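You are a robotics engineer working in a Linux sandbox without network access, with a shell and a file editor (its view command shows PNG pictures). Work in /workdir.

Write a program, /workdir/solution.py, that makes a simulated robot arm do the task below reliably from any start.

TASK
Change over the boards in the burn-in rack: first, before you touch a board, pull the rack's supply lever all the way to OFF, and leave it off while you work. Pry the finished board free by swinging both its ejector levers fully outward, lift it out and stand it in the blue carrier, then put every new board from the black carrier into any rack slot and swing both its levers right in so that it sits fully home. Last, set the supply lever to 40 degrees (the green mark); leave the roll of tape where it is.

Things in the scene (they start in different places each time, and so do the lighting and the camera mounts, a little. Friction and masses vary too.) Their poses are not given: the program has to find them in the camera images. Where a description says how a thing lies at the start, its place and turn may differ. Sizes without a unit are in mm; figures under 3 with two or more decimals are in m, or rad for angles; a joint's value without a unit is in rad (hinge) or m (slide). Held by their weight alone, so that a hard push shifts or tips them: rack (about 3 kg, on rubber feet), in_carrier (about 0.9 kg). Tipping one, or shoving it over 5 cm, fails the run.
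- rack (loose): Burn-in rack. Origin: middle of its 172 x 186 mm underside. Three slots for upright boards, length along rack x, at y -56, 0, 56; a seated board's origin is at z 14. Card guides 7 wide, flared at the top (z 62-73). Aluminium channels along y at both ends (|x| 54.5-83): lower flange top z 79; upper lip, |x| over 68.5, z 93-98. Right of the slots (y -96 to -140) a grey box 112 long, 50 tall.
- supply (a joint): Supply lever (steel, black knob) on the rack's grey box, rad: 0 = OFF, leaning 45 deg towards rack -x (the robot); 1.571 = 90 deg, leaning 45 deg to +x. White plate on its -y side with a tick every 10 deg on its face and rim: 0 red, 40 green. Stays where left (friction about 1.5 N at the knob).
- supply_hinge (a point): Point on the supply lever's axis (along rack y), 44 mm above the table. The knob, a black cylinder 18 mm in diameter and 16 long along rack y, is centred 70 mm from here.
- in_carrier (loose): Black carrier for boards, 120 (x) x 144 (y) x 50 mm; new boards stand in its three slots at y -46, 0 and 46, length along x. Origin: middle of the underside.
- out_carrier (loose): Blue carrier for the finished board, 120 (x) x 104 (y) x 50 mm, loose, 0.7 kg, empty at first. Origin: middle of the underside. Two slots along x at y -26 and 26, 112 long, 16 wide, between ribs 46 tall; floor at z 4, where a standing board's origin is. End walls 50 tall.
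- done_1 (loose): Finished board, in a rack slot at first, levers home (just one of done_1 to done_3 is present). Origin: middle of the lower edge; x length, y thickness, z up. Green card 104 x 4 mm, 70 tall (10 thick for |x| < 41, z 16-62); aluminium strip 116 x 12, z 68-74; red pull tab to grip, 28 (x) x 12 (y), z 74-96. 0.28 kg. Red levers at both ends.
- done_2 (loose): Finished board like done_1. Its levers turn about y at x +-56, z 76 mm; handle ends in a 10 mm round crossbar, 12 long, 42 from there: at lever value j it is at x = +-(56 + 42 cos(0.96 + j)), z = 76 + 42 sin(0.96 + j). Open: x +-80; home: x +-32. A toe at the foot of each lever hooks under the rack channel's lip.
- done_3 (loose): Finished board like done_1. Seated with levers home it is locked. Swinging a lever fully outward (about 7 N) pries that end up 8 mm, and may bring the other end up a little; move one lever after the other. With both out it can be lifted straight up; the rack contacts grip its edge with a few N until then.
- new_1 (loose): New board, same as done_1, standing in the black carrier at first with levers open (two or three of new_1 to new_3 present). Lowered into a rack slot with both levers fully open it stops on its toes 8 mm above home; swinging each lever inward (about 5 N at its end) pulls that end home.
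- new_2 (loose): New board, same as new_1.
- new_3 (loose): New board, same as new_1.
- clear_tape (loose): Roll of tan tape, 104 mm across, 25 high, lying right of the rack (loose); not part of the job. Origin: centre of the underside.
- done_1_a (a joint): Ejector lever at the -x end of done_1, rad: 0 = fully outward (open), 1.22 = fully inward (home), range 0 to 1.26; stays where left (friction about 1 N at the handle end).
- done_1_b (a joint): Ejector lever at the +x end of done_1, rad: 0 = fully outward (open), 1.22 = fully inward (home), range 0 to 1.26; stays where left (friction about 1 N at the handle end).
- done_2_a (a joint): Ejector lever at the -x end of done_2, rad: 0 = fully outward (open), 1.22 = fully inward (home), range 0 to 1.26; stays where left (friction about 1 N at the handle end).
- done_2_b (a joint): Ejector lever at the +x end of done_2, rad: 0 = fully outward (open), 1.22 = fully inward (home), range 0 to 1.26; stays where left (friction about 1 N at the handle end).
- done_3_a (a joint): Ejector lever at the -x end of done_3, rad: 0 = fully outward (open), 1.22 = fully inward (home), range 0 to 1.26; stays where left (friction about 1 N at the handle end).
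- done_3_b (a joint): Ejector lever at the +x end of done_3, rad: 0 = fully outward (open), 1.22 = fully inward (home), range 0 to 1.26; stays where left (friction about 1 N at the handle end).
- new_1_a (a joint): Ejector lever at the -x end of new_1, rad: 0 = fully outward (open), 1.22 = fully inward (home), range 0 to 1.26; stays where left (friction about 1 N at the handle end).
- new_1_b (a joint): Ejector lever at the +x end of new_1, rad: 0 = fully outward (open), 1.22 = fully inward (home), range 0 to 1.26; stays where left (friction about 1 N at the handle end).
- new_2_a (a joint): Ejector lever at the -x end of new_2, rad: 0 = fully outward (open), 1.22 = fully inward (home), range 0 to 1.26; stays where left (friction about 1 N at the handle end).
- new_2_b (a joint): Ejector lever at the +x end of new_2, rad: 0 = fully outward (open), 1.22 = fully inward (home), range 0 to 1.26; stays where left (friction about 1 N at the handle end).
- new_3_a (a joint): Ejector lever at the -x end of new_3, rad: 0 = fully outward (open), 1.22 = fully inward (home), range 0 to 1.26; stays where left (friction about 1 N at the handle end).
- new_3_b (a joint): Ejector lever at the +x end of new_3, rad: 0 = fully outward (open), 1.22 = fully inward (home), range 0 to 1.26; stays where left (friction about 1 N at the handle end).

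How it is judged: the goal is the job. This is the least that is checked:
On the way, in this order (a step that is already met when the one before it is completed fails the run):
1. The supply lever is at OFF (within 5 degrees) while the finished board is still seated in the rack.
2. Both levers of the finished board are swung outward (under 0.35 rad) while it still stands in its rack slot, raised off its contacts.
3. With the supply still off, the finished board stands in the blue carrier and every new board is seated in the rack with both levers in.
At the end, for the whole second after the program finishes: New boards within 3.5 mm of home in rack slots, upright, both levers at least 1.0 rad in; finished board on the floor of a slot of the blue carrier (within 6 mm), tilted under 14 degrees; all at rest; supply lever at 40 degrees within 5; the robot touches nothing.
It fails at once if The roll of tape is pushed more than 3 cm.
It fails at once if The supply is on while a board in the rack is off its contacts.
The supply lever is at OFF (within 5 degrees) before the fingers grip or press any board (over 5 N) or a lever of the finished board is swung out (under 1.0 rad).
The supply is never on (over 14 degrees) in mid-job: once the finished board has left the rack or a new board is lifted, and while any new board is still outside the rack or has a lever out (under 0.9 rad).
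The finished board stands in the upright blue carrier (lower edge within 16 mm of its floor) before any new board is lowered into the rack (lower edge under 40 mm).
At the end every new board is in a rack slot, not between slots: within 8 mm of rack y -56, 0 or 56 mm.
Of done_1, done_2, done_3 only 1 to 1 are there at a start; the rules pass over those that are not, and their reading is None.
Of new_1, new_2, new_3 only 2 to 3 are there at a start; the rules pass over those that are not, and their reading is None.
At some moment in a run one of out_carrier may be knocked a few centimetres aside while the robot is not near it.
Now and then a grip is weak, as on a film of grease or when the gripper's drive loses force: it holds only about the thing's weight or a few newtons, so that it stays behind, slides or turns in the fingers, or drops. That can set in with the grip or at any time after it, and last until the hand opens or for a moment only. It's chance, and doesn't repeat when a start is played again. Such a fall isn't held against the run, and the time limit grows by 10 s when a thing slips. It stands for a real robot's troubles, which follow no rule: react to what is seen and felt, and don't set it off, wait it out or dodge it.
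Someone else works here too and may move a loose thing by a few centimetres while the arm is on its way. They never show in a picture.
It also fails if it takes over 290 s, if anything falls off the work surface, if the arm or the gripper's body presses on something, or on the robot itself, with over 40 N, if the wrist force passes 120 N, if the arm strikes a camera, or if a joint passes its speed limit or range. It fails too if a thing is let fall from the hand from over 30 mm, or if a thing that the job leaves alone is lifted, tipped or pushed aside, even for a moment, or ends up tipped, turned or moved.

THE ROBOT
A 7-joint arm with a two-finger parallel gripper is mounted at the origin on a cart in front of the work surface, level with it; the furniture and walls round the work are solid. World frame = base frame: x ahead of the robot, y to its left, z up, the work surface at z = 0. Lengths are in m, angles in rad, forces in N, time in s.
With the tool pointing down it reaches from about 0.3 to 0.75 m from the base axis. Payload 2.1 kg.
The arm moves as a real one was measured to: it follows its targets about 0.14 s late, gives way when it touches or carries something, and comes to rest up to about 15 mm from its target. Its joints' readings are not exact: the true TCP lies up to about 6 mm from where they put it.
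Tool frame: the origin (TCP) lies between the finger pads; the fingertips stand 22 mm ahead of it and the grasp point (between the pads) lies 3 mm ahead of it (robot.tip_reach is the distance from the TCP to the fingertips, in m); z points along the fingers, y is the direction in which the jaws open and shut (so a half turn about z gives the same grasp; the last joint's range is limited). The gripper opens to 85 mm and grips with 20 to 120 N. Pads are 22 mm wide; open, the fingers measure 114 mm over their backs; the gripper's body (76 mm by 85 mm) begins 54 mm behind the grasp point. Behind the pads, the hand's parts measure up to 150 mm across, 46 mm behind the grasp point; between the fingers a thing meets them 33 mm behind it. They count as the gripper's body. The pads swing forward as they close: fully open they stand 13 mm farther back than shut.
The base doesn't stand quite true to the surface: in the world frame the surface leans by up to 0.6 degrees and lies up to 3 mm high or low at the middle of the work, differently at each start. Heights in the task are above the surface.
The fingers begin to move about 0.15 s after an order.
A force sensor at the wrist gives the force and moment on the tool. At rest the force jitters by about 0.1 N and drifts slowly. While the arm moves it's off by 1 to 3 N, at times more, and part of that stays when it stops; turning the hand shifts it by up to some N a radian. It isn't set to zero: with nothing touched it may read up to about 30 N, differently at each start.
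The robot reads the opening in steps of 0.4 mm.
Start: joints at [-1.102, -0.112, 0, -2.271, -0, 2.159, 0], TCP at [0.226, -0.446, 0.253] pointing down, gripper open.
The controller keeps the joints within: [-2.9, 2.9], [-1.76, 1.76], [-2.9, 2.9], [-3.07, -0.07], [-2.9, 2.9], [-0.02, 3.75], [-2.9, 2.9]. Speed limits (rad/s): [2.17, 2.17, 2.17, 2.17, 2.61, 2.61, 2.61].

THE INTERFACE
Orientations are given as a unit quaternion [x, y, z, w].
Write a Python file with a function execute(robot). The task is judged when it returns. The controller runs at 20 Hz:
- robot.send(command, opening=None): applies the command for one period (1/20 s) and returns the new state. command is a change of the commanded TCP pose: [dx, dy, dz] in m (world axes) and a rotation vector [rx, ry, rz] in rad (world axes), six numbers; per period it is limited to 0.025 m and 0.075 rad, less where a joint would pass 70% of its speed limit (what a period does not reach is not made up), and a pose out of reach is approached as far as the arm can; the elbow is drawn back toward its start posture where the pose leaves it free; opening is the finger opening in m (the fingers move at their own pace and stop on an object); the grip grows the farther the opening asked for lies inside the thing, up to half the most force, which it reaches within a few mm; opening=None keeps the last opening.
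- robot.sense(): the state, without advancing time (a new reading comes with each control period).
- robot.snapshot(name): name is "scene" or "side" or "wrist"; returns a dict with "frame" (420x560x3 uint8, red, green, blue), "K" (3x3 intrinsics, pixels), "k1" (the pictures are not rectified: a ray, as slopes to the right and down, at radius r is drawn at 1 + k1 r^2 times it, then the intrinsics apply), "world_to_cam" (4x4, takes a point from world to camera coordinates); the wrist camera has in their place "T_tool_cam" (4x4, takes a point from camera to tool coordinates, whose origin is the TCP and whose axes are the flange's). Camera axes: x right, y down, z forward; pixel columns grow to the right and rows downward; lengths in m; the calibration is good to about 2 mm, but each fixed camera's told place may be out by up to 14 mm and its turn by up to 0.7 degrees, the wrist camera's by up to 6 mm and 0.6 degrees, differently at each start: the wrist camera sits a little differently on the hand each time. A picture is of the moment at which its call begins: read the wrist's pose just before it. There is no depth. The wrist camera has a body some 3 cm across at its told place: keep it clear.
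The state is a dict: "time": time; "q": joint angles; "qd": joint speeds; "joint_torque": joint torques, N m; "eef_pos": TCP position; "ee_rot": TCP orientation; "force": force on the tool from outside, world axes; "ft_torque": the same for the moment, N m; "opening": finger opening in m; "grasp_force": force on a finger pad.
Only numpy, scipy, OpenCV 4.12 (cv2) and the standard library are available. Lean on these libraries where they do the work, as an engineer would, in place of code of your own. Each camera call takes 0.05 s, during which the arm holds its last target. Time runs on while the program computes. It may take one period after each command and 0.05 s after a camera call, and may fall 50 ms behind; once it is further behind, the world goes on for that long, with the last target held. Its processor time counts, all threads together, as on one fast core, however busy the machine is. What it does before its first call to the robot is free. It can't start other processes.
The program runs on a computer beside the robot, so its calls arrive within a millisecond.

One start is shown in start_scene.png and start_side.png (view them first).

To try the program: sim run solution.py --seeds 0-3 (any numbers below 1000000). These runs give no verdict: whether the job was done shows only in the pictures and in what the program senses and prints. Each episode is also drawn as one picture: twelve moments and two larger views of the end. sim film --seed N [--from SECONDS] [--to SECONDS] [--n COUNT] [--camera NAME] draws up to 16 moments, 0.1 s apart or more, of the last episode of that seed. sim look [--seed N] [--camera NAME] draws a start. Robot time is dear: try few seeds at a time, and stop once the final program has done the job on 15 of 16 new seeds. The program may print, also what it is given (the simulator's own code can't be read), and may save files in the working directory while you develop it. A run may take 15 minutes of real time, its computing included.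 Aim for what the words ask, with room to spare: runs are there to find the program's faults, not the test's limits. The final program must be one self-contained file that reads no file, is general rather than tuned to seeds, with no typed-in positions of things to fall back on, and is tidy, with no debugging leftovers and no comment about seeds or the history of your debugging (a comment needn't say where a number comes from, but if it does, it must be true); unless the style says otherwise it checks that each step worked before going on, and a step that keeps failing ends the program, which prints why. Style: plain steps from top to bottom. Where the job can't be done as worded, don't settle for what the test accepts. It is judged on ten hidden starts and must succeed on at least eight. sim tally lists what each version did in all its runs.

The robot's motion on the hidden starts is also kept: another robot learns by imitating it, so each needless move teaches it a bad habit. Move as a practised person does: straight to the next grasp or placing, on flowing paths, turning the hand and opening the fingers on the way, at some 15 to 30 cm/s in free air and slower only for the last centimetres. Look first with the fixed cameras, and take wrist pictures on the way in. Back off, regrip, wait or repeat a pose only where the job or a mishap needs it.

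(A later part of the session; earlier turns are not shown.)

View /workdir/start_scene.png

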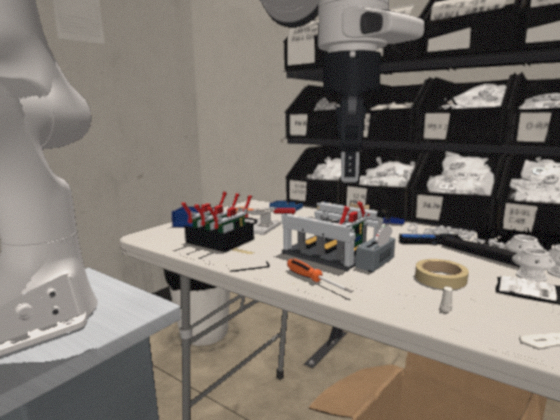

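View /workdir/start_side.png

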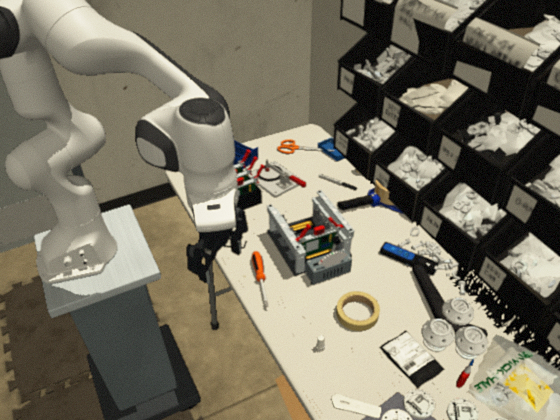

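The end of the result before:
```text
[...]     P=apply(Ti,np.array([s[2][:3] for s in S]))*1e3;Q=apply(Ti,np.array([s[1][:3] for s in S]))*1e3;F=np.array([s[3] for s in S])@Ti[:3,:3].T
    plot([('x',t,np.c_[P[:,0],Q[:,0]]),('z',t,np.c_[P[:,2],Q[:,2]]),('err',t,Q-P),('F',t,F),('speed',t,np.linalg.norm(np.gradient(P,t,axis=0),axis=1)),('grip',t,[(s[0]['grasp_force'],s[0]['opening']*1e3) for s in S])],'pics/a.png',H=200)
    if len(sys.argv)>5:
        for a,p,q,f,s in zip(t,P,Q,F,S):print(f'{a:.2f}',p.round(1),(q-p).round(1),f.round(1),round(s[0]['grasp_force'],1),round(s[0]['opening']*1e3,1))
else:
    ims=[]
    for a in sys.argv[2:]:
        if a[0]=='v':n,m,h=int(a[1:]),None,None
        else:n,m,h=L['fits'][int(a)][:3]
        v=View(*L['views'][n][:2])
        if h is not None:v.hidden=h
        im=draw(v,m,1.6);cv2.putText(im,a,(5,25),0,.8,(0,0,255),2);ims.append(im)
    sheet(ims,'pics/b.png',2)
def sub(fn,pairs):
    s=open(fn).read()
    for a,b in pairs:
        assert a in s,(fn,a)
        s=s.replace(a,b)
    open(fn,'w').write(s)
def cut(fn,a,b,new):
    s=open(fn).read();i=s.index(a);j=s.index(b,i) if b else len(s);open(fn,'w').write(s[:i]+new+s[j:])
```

```bash
cd /workdir; python3 dev/show.py 77252 1 2 v2 v0
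```

View /workdir/pics/b.png

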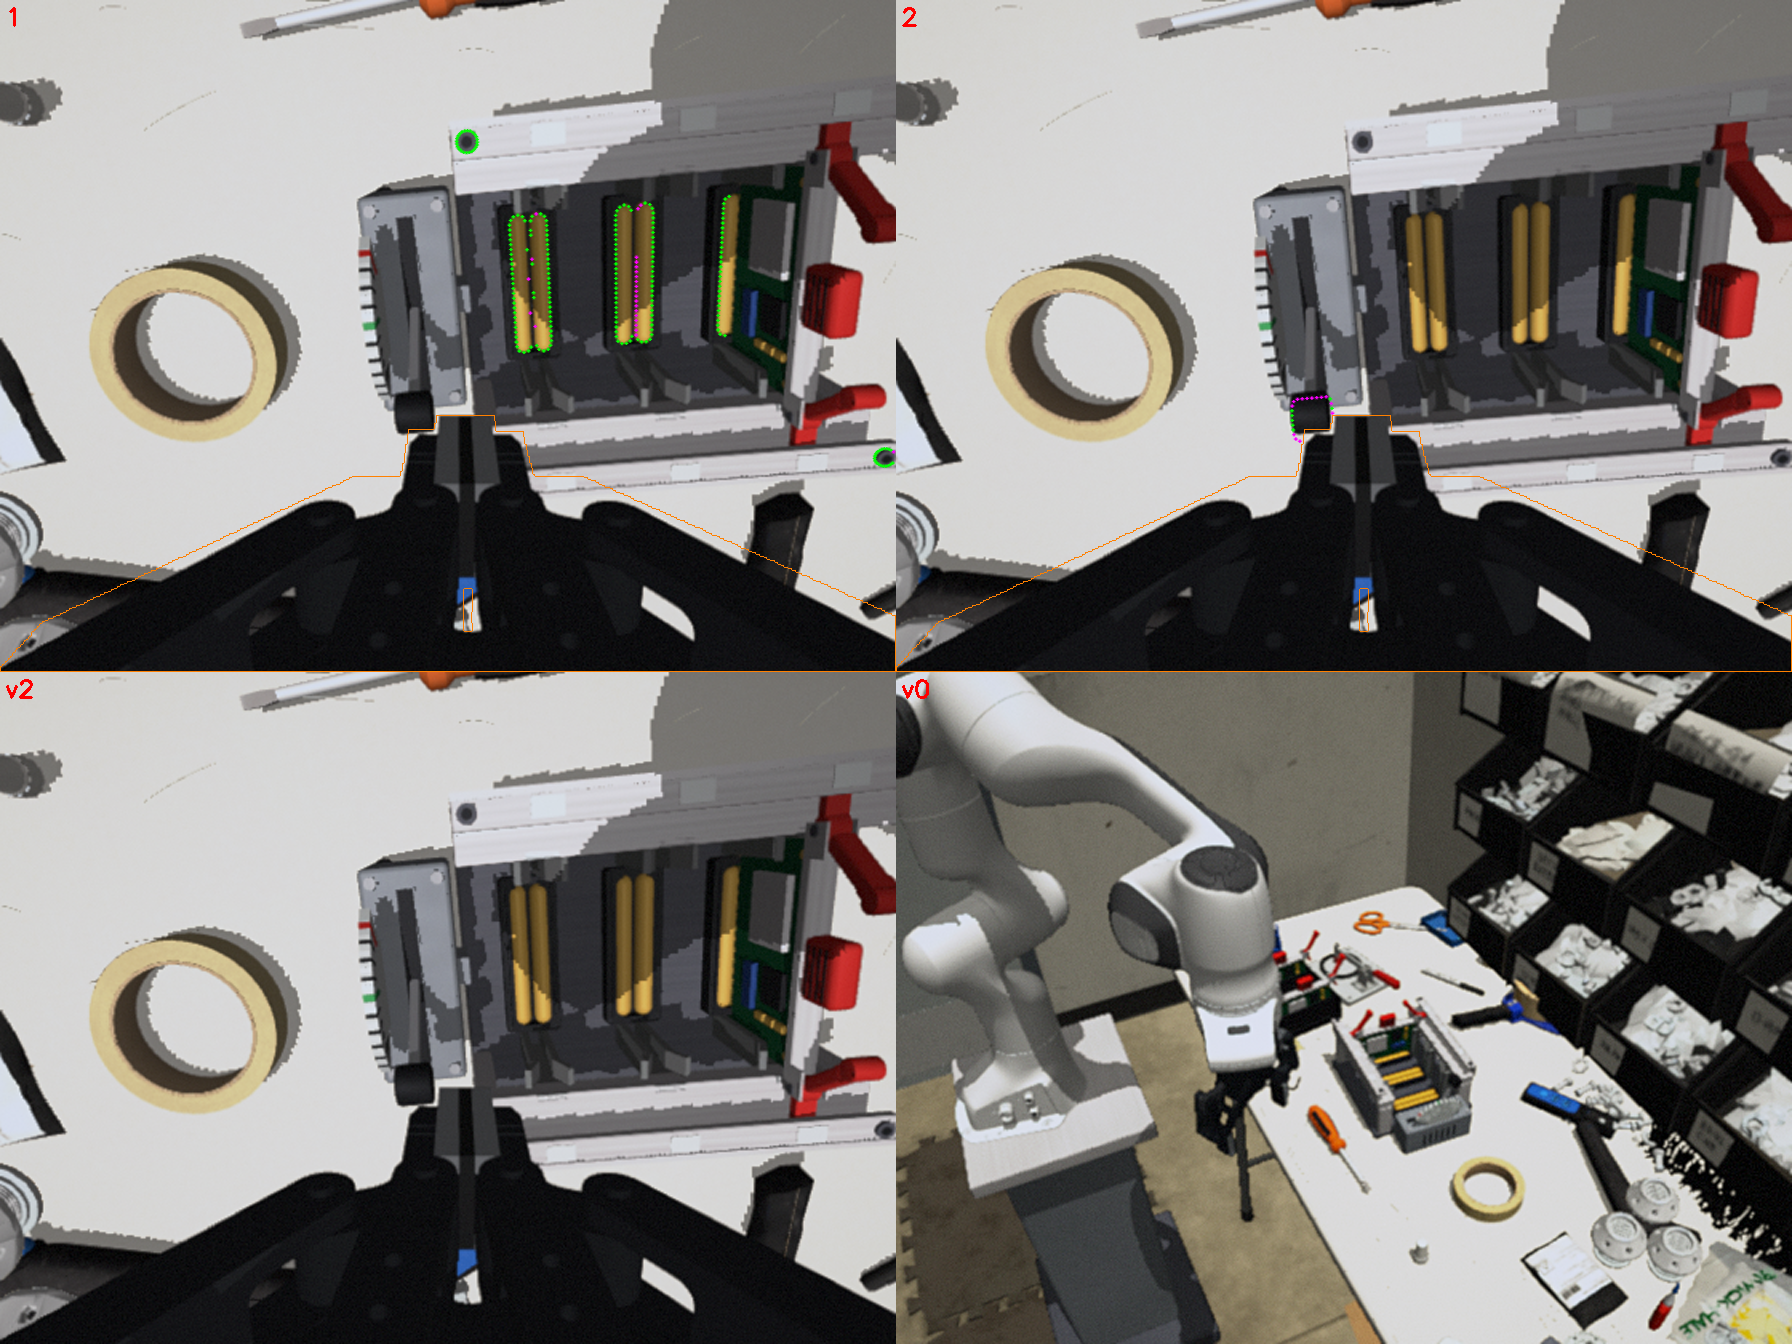

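```bash
cd /workdir; cat > dev/t_knob.py <<'E'
import sys,pickle,glob,os;sys.path.insert(0,'/workdir')
from solution import *
for fn in sorted(glob.glob('data/r*.pkl'),key=os.path.getmtime):
    L=pickle.load(open(fn,'rb'))
    F=[f for f in L['fits'] if 'supply' in f[3]]
    R=[f for f in L['fits'] if 'see_rack' in f[3]]
    if not F or not R: continue
    out=[]
    for n in sorted({f[0] for f in F}):
        b=max([f for f in F if f[0]==n],key=lambda f:f[5]);out.append((round(np.degrees(b[4][0]),1).item(),round(float(b[5]),2)))
    st=L['views'][F[0][0]][2]
    print(fn,(apply(np.linalg.inv(matrix(R[0][4])),np.array(st['eef_pos']))*1e3).round(),round(R[0][5],2),out)
E
python3 dev/t_knob.py
```

```text
data/r21729.pkl [ 11. -76. 218.] 0.95 [(64.0, 0.85), (0.4, 0.9)]
data/r20337.pkl [ 24. -85. 220.] 0.96 [(78.6, 0.97), (-0.2, 0.98)]
data/r79550.pkl [ 21. -89. 220.] 0.94 [(60.2, 0.82), (0.5, 1.0)]
data/r78015.pkl [ 32. -67. 221.] 0.9 [(65.6, 1.0), (0.2, 0.68)]
data/r0.pkl [ 38. -59. 217.] 0.89 [(58.7, 0.97), (0.2, 0.92), (38.5, 1.0)]
data/r51353.pkl [ 19. -69. 218.] 0.94 [(63.5, 0.97), (-0.3, 1.0), (40.1, 0.8)]
data/r46418.pkl [ 16. -84. 217.] 0.92 [(77.9, 1.0), (0.2, 0.98), (39.1, 0.88)]
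data/r52992.pkl [ 14. -55. 218.] 0.92 [(78.2, 1.0), (0.4, 1.0), (36.1, 0.88), (37.8, 0.91)]
data/r37531.pkl [ 11. -97. 220.] 0.93 [(61.6, 0.94), (0.4, 0.88), (34.9, 1.0), (37.6, 1.0)]
data/r10878.pkl [ 13. -71. 216.] 0.92 [(81.3, 1.0), (0.2, 0.77), (39.7, 1.0)]
data/r93747.pkl [  2. -74. 219.] 0.89 [(77.7, 1.0), (0.8, 0.83), (40.4, 0.92)]
data/r54678.pkl [ 35. -65. 220.] 0.8 [(77.2, 0.62), (1.6, 0.68), (40.7, 0.94)]
data/r59877.pkl [  7. -82. 217.] 0.93 [(56.5, 0.76), (0.5, 0.96), (40.1, 0.92)]
data/r41229.pkl [ 27. -65. 221.] 0.93 [(65.8, 0.88), (0.1, 0.98), (40.0, 0.97)]
data/r87166.pkl [ 25. -75. 220.] 0.91 [(70.2, 0.88), (1.4, 0.98), (39.8, 0.92)]
data/r10556.pkl [ 12. -82. 220.] 0.93 [(70.1, 1.0), (0.3, 0.98), (40.8, 0.94)]
data/r39393.pkl [ 28. -84. 215.] 0.89 [(73.6, 0.91), (0.1, 0.98), (40.3, 0.92)]
data/r93634.pkl [ 23. -55. 216.] 0.87 [(64.6, 0.8), (-0.4, 0.73), (40.7, 0.89)]
data/r19127.pkl [ 31. -70. 219.] 0.82 [(67.9, 0.61), (0.5, 0.74), (40.0, 0.94)]
data/r77252.pkl [  5. -96. 217.] 0.9 [(76.0, 0.0)]
data/r65281.pkl [ 23. -85. 216.] 0.89 [(63.9, 0.76), (0.3, 0.83), (40.4, 0.86)]
data/r26541.pkl [ 17. -74. 220.] 0.93 [(79.3, 1.0), (1.1, 0.98), (40.1, 0.97)]
data/r51811.pkl [ 11. -81. 214.] 0.91 [(76.4, 1.0), (0.4, 0.94), (40.5, 0.92)]
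data/r92598.pkl [ 15. -82. 221.] 0.9 [(76.9, 0.69), (-0.7, 0.81), (40.8, 0.94)]
data/r36955.pkl [ 17. -85. 219.] 0.92 [(73.8, 0.97), (0.9, 0.98), (40.5, 0.97)]
data/r23544.pkl [ 33. -61. 218.] 0.93 [(74.6, 0.97), (0.9, 0.68), (40.2, 1.0)]
data/r84859.pkl [ 15. -85. 220.] 0.84 [(69.9, 0.62), (-0.1, 0.49), (40.4, 0.92)]
```

```bash
cd /workdir; cat > /tmp/e.py <<'E'
from ed import *
cut('dev/part3.py','def see_supply(','def see_blue_carrier','''def fit_knob(cell, view):
    """(angle, quality) of the supply lever."""
    def model(angle):
        x, z = knob_point(angle[0])
        return placed(shifted(cell.rack, x, KNOB_Y, z), [("dark", KNOB)])

    def darkness(angle):
        (_, knob), = model([angle])
        inside = view.project(0.8 * knob + 0.2 * knob.mean(0))
        return np.where(sample(view.hidden, inside, 255), -100, sample(view.colour("dark")[1], inside)).mean()

    guesses = sorted(np.radians(np.arange(0, 91, 4)), key=darkness)[-3:]
    (angle,), quality = best(view.fit(model, [guess], [0.05], (6, 3)) for guess in guesses)
    return angle, quality


def see_supply(cell, view):
    """The supply lever's angle.  If the picture does not show the knob, a sharp one is taken from a better place."""
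    angle, quality = fit_knob(cell, view)
    if quality < 0.45:
        cell.arm.go(shifted(cell.rack, 55, -80, 190))
        view = cell.wrist_view(sharp=True)
        see_rack(cell, view)
        angle, quality = fit_knob(cell, view)
    if quality < 0.35:
        raise Failure("the wrist camera does not see the supply knob")
    return angle


''')
sub('dev/part3.py',[('shifted(rough, 40, -72, 195), within=25','shifted(rough, 60, -72, 195), within=25'),
('''        print("Stopped: a board has fallen")
        cell.arm.holding = False
        cell.arm.brake()
        cell.arm.wait_for(lambda s: False, 1.0)
        cell.wrist_view(); cell.fixed_view("side"); cell.fixed_view("scene")
    except Failure as failure:
        print("Stopped:", failure)
''','''        print("Stopped: a board has fallen and does not stand in a slot")
    except Failure as failure:
        print("Stopped:", failure)
    cell.arm.rest()
''')])
E
PYTHONPATH=dev python3 /tmp/e.py
for f in $(ls -t data/*.txt | head -9); do echo $f; grep -E '<< swing|lock_in' $f | cut -c1-150 | tail -n +3; done | head -120
```

```text
data/r84859.txt
 27.05 << swing_lever M [-0.05  2.26 -0.03] True F [-8.31 -0.06 -2.48] err [0. 0. 0.]
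 29.95 << swing_lever M [ 0.14 -2.27  0.03] True F [ 7.8   0.12 -3.77] err [0. 0. 0.]
 30.50 #44 v20 fit_board<lock_in q=0.91 [ 525.39 -169.22    8.79] [-0.3   0.21  1.05] [1.14 1.23]
 40.60 << swing_lever M [-0.15  2.84 -0.03] True F [-10.33  -0.49  -2.13] err [0. 0. 0.]
 43.50 << swing_lever M [-0.05 -1.73  0.03] True F [ 6.36 -0.03 -3.17] err [0. 0. 0.]
 44.05 #57 v27 fit_board<lock_in q=0.93 [ 527.   -223.15    8.18] [-0.54  0.22  1.02] [1.22 1.19]
 54.45 << swing_lever M [-0.13  2.57 -0.04] True F [-9.06 -0.25 -1.49] err [0. 0. 0.]
 57.35 << swing_lever M [-0.04 -2.01  0.04] True F [ 7.18 -0.32 -4.4 ] err [0. 0. 0.]
 57.90 #69 v34 fit_board<lock_in q=0.92 [ 528.21 -278.49    8.73] [-0.85  0.26  1.04] [1.22 1.18]
data/r23544.txt
 27.20 << swing_lever M [ 0.04  2.4  -0.02] True F [-8.52  0.02 -2.19] err [0. 0. 0.]
 30.10 << swing_lever M [-0.11 -1.96  0.03] True F [ 7.06 -0.48 -3.78] err [0. 0. 0.]
 30.65 #43 v20 fit_board<lock_in q=0.91 [ 574.06 -169.65   10.97] [-0.37  1.01 -2.04] [1.17 1.22]
 40.60 << swing_lever M [ 0.01  2.17 -0.03] True F [-7.49  0.17 -0.7 ] err [0. 0. 0.]
 43.40 << swing_lever M [-0.09 -2.57  0.03] True F [ 9.02 -0.6  -6.59] err [0. 0. 0.]
 43.95 #55 v27 fit_board<lock_in q=0.92 [ 572.11 -224.26   10.67] [-0.45  0.96 -2.  ] [1.23 1.2 ]
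data/r36955.txt
 26.85 << swing_lever M [-0.06  2.59  0.02] True F [-9.21  0.08 -2.83] err [0. 0. 0.]
 29.75 << swing_lever M [-0.23 -2.17  0.01] True F [ 7.9  -0.79 -4.63] err [0. 0. 0.]
 30.30 #43 v20 fit_board<lock_in q=0.92 [ 528.63 -255.11   10.1 ] [ 0.23  0.21 -0.32] [1.2  1.21]
 40.70 << swing_lever M [-0.03  2.33  0.02] True F [-8.55 -0.39 -2.54] err [0. 0. 0.]
 43.60 << swing_lever M [-0.11 -1.81  0.  ] True F [ 6.46 -0.93 -3.04] err [0. 0. 0.]
 44.15 #55 v27 fit_board<lock_in q=0.90 [ 528.3  -309.91    9.2 ] [-0.01  0.16 -0.3 ] [1.23 1.2 ]
data/r92598.txt
 27.20 << swing_lever M [0.24 2.43 0.  ] True F [-8.92  0.95 -1.82] err [0. 0. 0.]
 30.05 << swing_lever M [-0.13 -2.28  0.01] True F [ 8.38 -0.57 -5.19] err [0. 0. 0.]
 30.60 #44 v20 fit_board<lock_in q=0.91 [ 579.47 -172.32    7.07] [ 0.37 -0.1  -6.16] [1.21 1.22]
 40.90 << swing_lever M [ 0.24  3.08 -0.  ] True F [-10.94   0.75  -1.33] err [0. 0. 0.]
 43.80 << swing_lever M [-0.14 -1.38  0.  ] True F [ 5.06 -0.35 -1.41] err [0. 0. 0.]
 44.35 #57 v27 fit_board<lock_in q=0.91 [ 573.77 -227.04    6.98] [ 0.11 -0.26 -6.16] [1.22 1.18]
 54.85 << swing_lever M [ 0.26  2.82 -0.  ] True F [-9.65  1.05 -1.51] err [0. 0. 0.]
 57.75 << swing_lever M [-0.14 -1.75  0.01] True F [ 5.9  -0.63 -3.45] err [0. 0. 0.]
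 58.30 #69 v34 fit_board<lock_in q=0.91 [ 568.41 -282.75    6.67] [ 0.03 -0.34 -6.16] [1.22 1.18]
data/r51811.txt
 29.25 << swing_lever M [ 0.27  2.29 -0.  ] True F [-8.26  1.04 -0.73] err [0. 0. 0.]
 32.15 << swing_lever M [-0.2  -1.92  0.  ] True F [ 7.19 -0.63 -3.72] err [0. 0. 0.]
 32.70 #44 v20 fit_board<lock_in q=0.92 [ 522.15 -252.49   12.91] [-0.42 -0.18 -4.99] [1.23 1.19]
 43.05 << swing_lever M [0.1  2.64 0.01] True F [-9.26  0.77 -2.14] err [0. 0. 0.]
 45.95 << swing_lever M [-0.33 -2.43  0.01] True F [ 8.38 -1.63 -6.26] err [0. 0. 0.]
 46.50 #57 v27 fit_board<lock_in q=0.92 [ 517.25 -307.69   13.32] [-0.5  -0.17 -4.99] [1.23 1.18]
 57.60 << swing_lever M [0.16 2.5  0.  ] True F [-8.28  0.83 -1.13] err [0. 0. 0.]
 60.50 << swing_lever M [-0.25 -1.85  0.02] True F [ 6.61 -0.54 -4.41] err [0. 0. 0.]
 61.05 #69 v34 fit_board<lock_in q=0.91 [ 512.47 -363.17   14.01] [-0.74 -0.3  -4.98] [1.23 1.16]
data/r26541.txt
 27.95 << swing_lever M [-0.19  2.54  0.01] True F [-9.29 -0.59 -2.64] err [0. 0. 0.]
 30.85 << swing_lever M [-0.1  -2.2   0.02] True F [ 7.78 -0.26 -3.71] err [0. 0. 0.]
 31.40 #44 v20 fit_board<lock_in q=0.91 [ 560.09 -182.12    8.21] [-0.18  0.85  1.48] [1.17 1.21]
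 41.60 << swing_lever M [-0.15  2.4   0.01] True F [-8.27 -0.16 -1.55] err [0. 0. 0.]
 44.45 << swing_lever M [ 0.09 -2.38  0.01] True F [ 8.52  0.14 -3.76] err [0. 0. 0.]
 45.00 #57 v27 fit_board<lock_in q=0.92 [ 563.5  -236.7     8.15] [-0.38  0.9   1.51] [1.23 1.2 ]
 55.90 << swing_lever M [-0.22  2.58 -0.01] True F [-9.73 -0.06 -2.97] err [0. 0. 0.]
 58.75 << swing_lever M [-0.03 -2.86  0.02] True F [ 9.83 -0.41 -6.7 ] err [0. 0. 0.]
 59.30 #69 v34 fit_board<lock_in q=0.91 [ 562.56 -292.93    9.17] [-0.47  0.79  1.5 ] [1.22 1.18]
data/r65281.txt
 27.70 << swing_lever M [ 0.06  1.72 -0.02] True F [-6.22  0.43 -1.45] err [0. 0. 0.]
 30.60 << swing_lever M [-0.14 -2.06  0.04] True F [ 7.36 -0.9  -4.59] err [0. 0. 0.]
 31.15 #44 v20 fit_board<lock_in q=0.90 [ 550.34 -214.66   10.92] [-0.44 -0.24 -0.58] [1.2  1.22]
 41.15 << swing_lever M [-0.02  2.45 -0.02] True F [-9.01 -0.57 -1.45] err [0. 0. 0.]
 44.05 << swing_lever M [-0.26 -2.4   0.04] True F [ 8.48 -1.16 -5.46] err [0. 0. 0.]
 44.60 #57 v27 fit_board<lock_in q=0.91 [ 549.73 -268.35   12.14] [-0.74 -0.31 -0.47] [1.23 1.18]
 55.10 << swing_lever M [-0.15  2.37 -0.03] True F [-8.08 -0.47 -2.87] err [0. 0. 0.]
 58.00 << swing_lever M [-0.14 -2.08  0.04] True F [ 7.23 -0.6  -4.76] err [0. 0. 0.]
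 58.55 #69 v34 fit_board<lock_in q=0.92 [ 549.3  -323.85   13.54] [-0.98 -0.29 -0.5 ] [1.23 1.16]
data/r77252.txt
data/r19127.txt
 25.65 << swing_lever M [ 0.23  3.01 -0.01] True F [-11.     0.86  -1.61] err [0. 0. 0.]
 28.55 << swing_lever M [-0.1  -1.94  0.01] True F [ 6.92 -0.2  -1.24] err [0. 0. 0.]
 29.05 #44 v20 see_board<lock_in q=0.91 [ 509.68 -210.97    8.71] [-0.04  0.3  -5.7 ] [1.21 1.21]
 38.75 << swing_lever M [0.21 2.97 0.  ] True F [-10.96   0.68  -1.9 ] err [0. 0. 0.]
 41.65 << swing_lever M [-0.14 -1.41  0.01] True F [ 4.91 -0.53 -0.1 ] err [0. 0. 0.]
 42.15 #55 v26 see_board<lock_in q=0.92 [ 503.39 -266.67    8.45] [ 0.04  0.42 -5.73] [1.21 1.21]
 52.30 << swing_lever M [ 0.16  2.51 -0.01] True F [-8.89  0.84 -1.62] err [0. 0. 0.]
 55.20 << swing_lever M [-0.28 -2.06  0.02] True F [ 7.36 -1.03 -3.7 ] err [0. 0. 0.]
 55.70 #65 v32 see_board<lock_in q=0.92 [ 498.27 -321.65    8.98] [-0.41  0.31 -5.76] [1.22 1.21]
```

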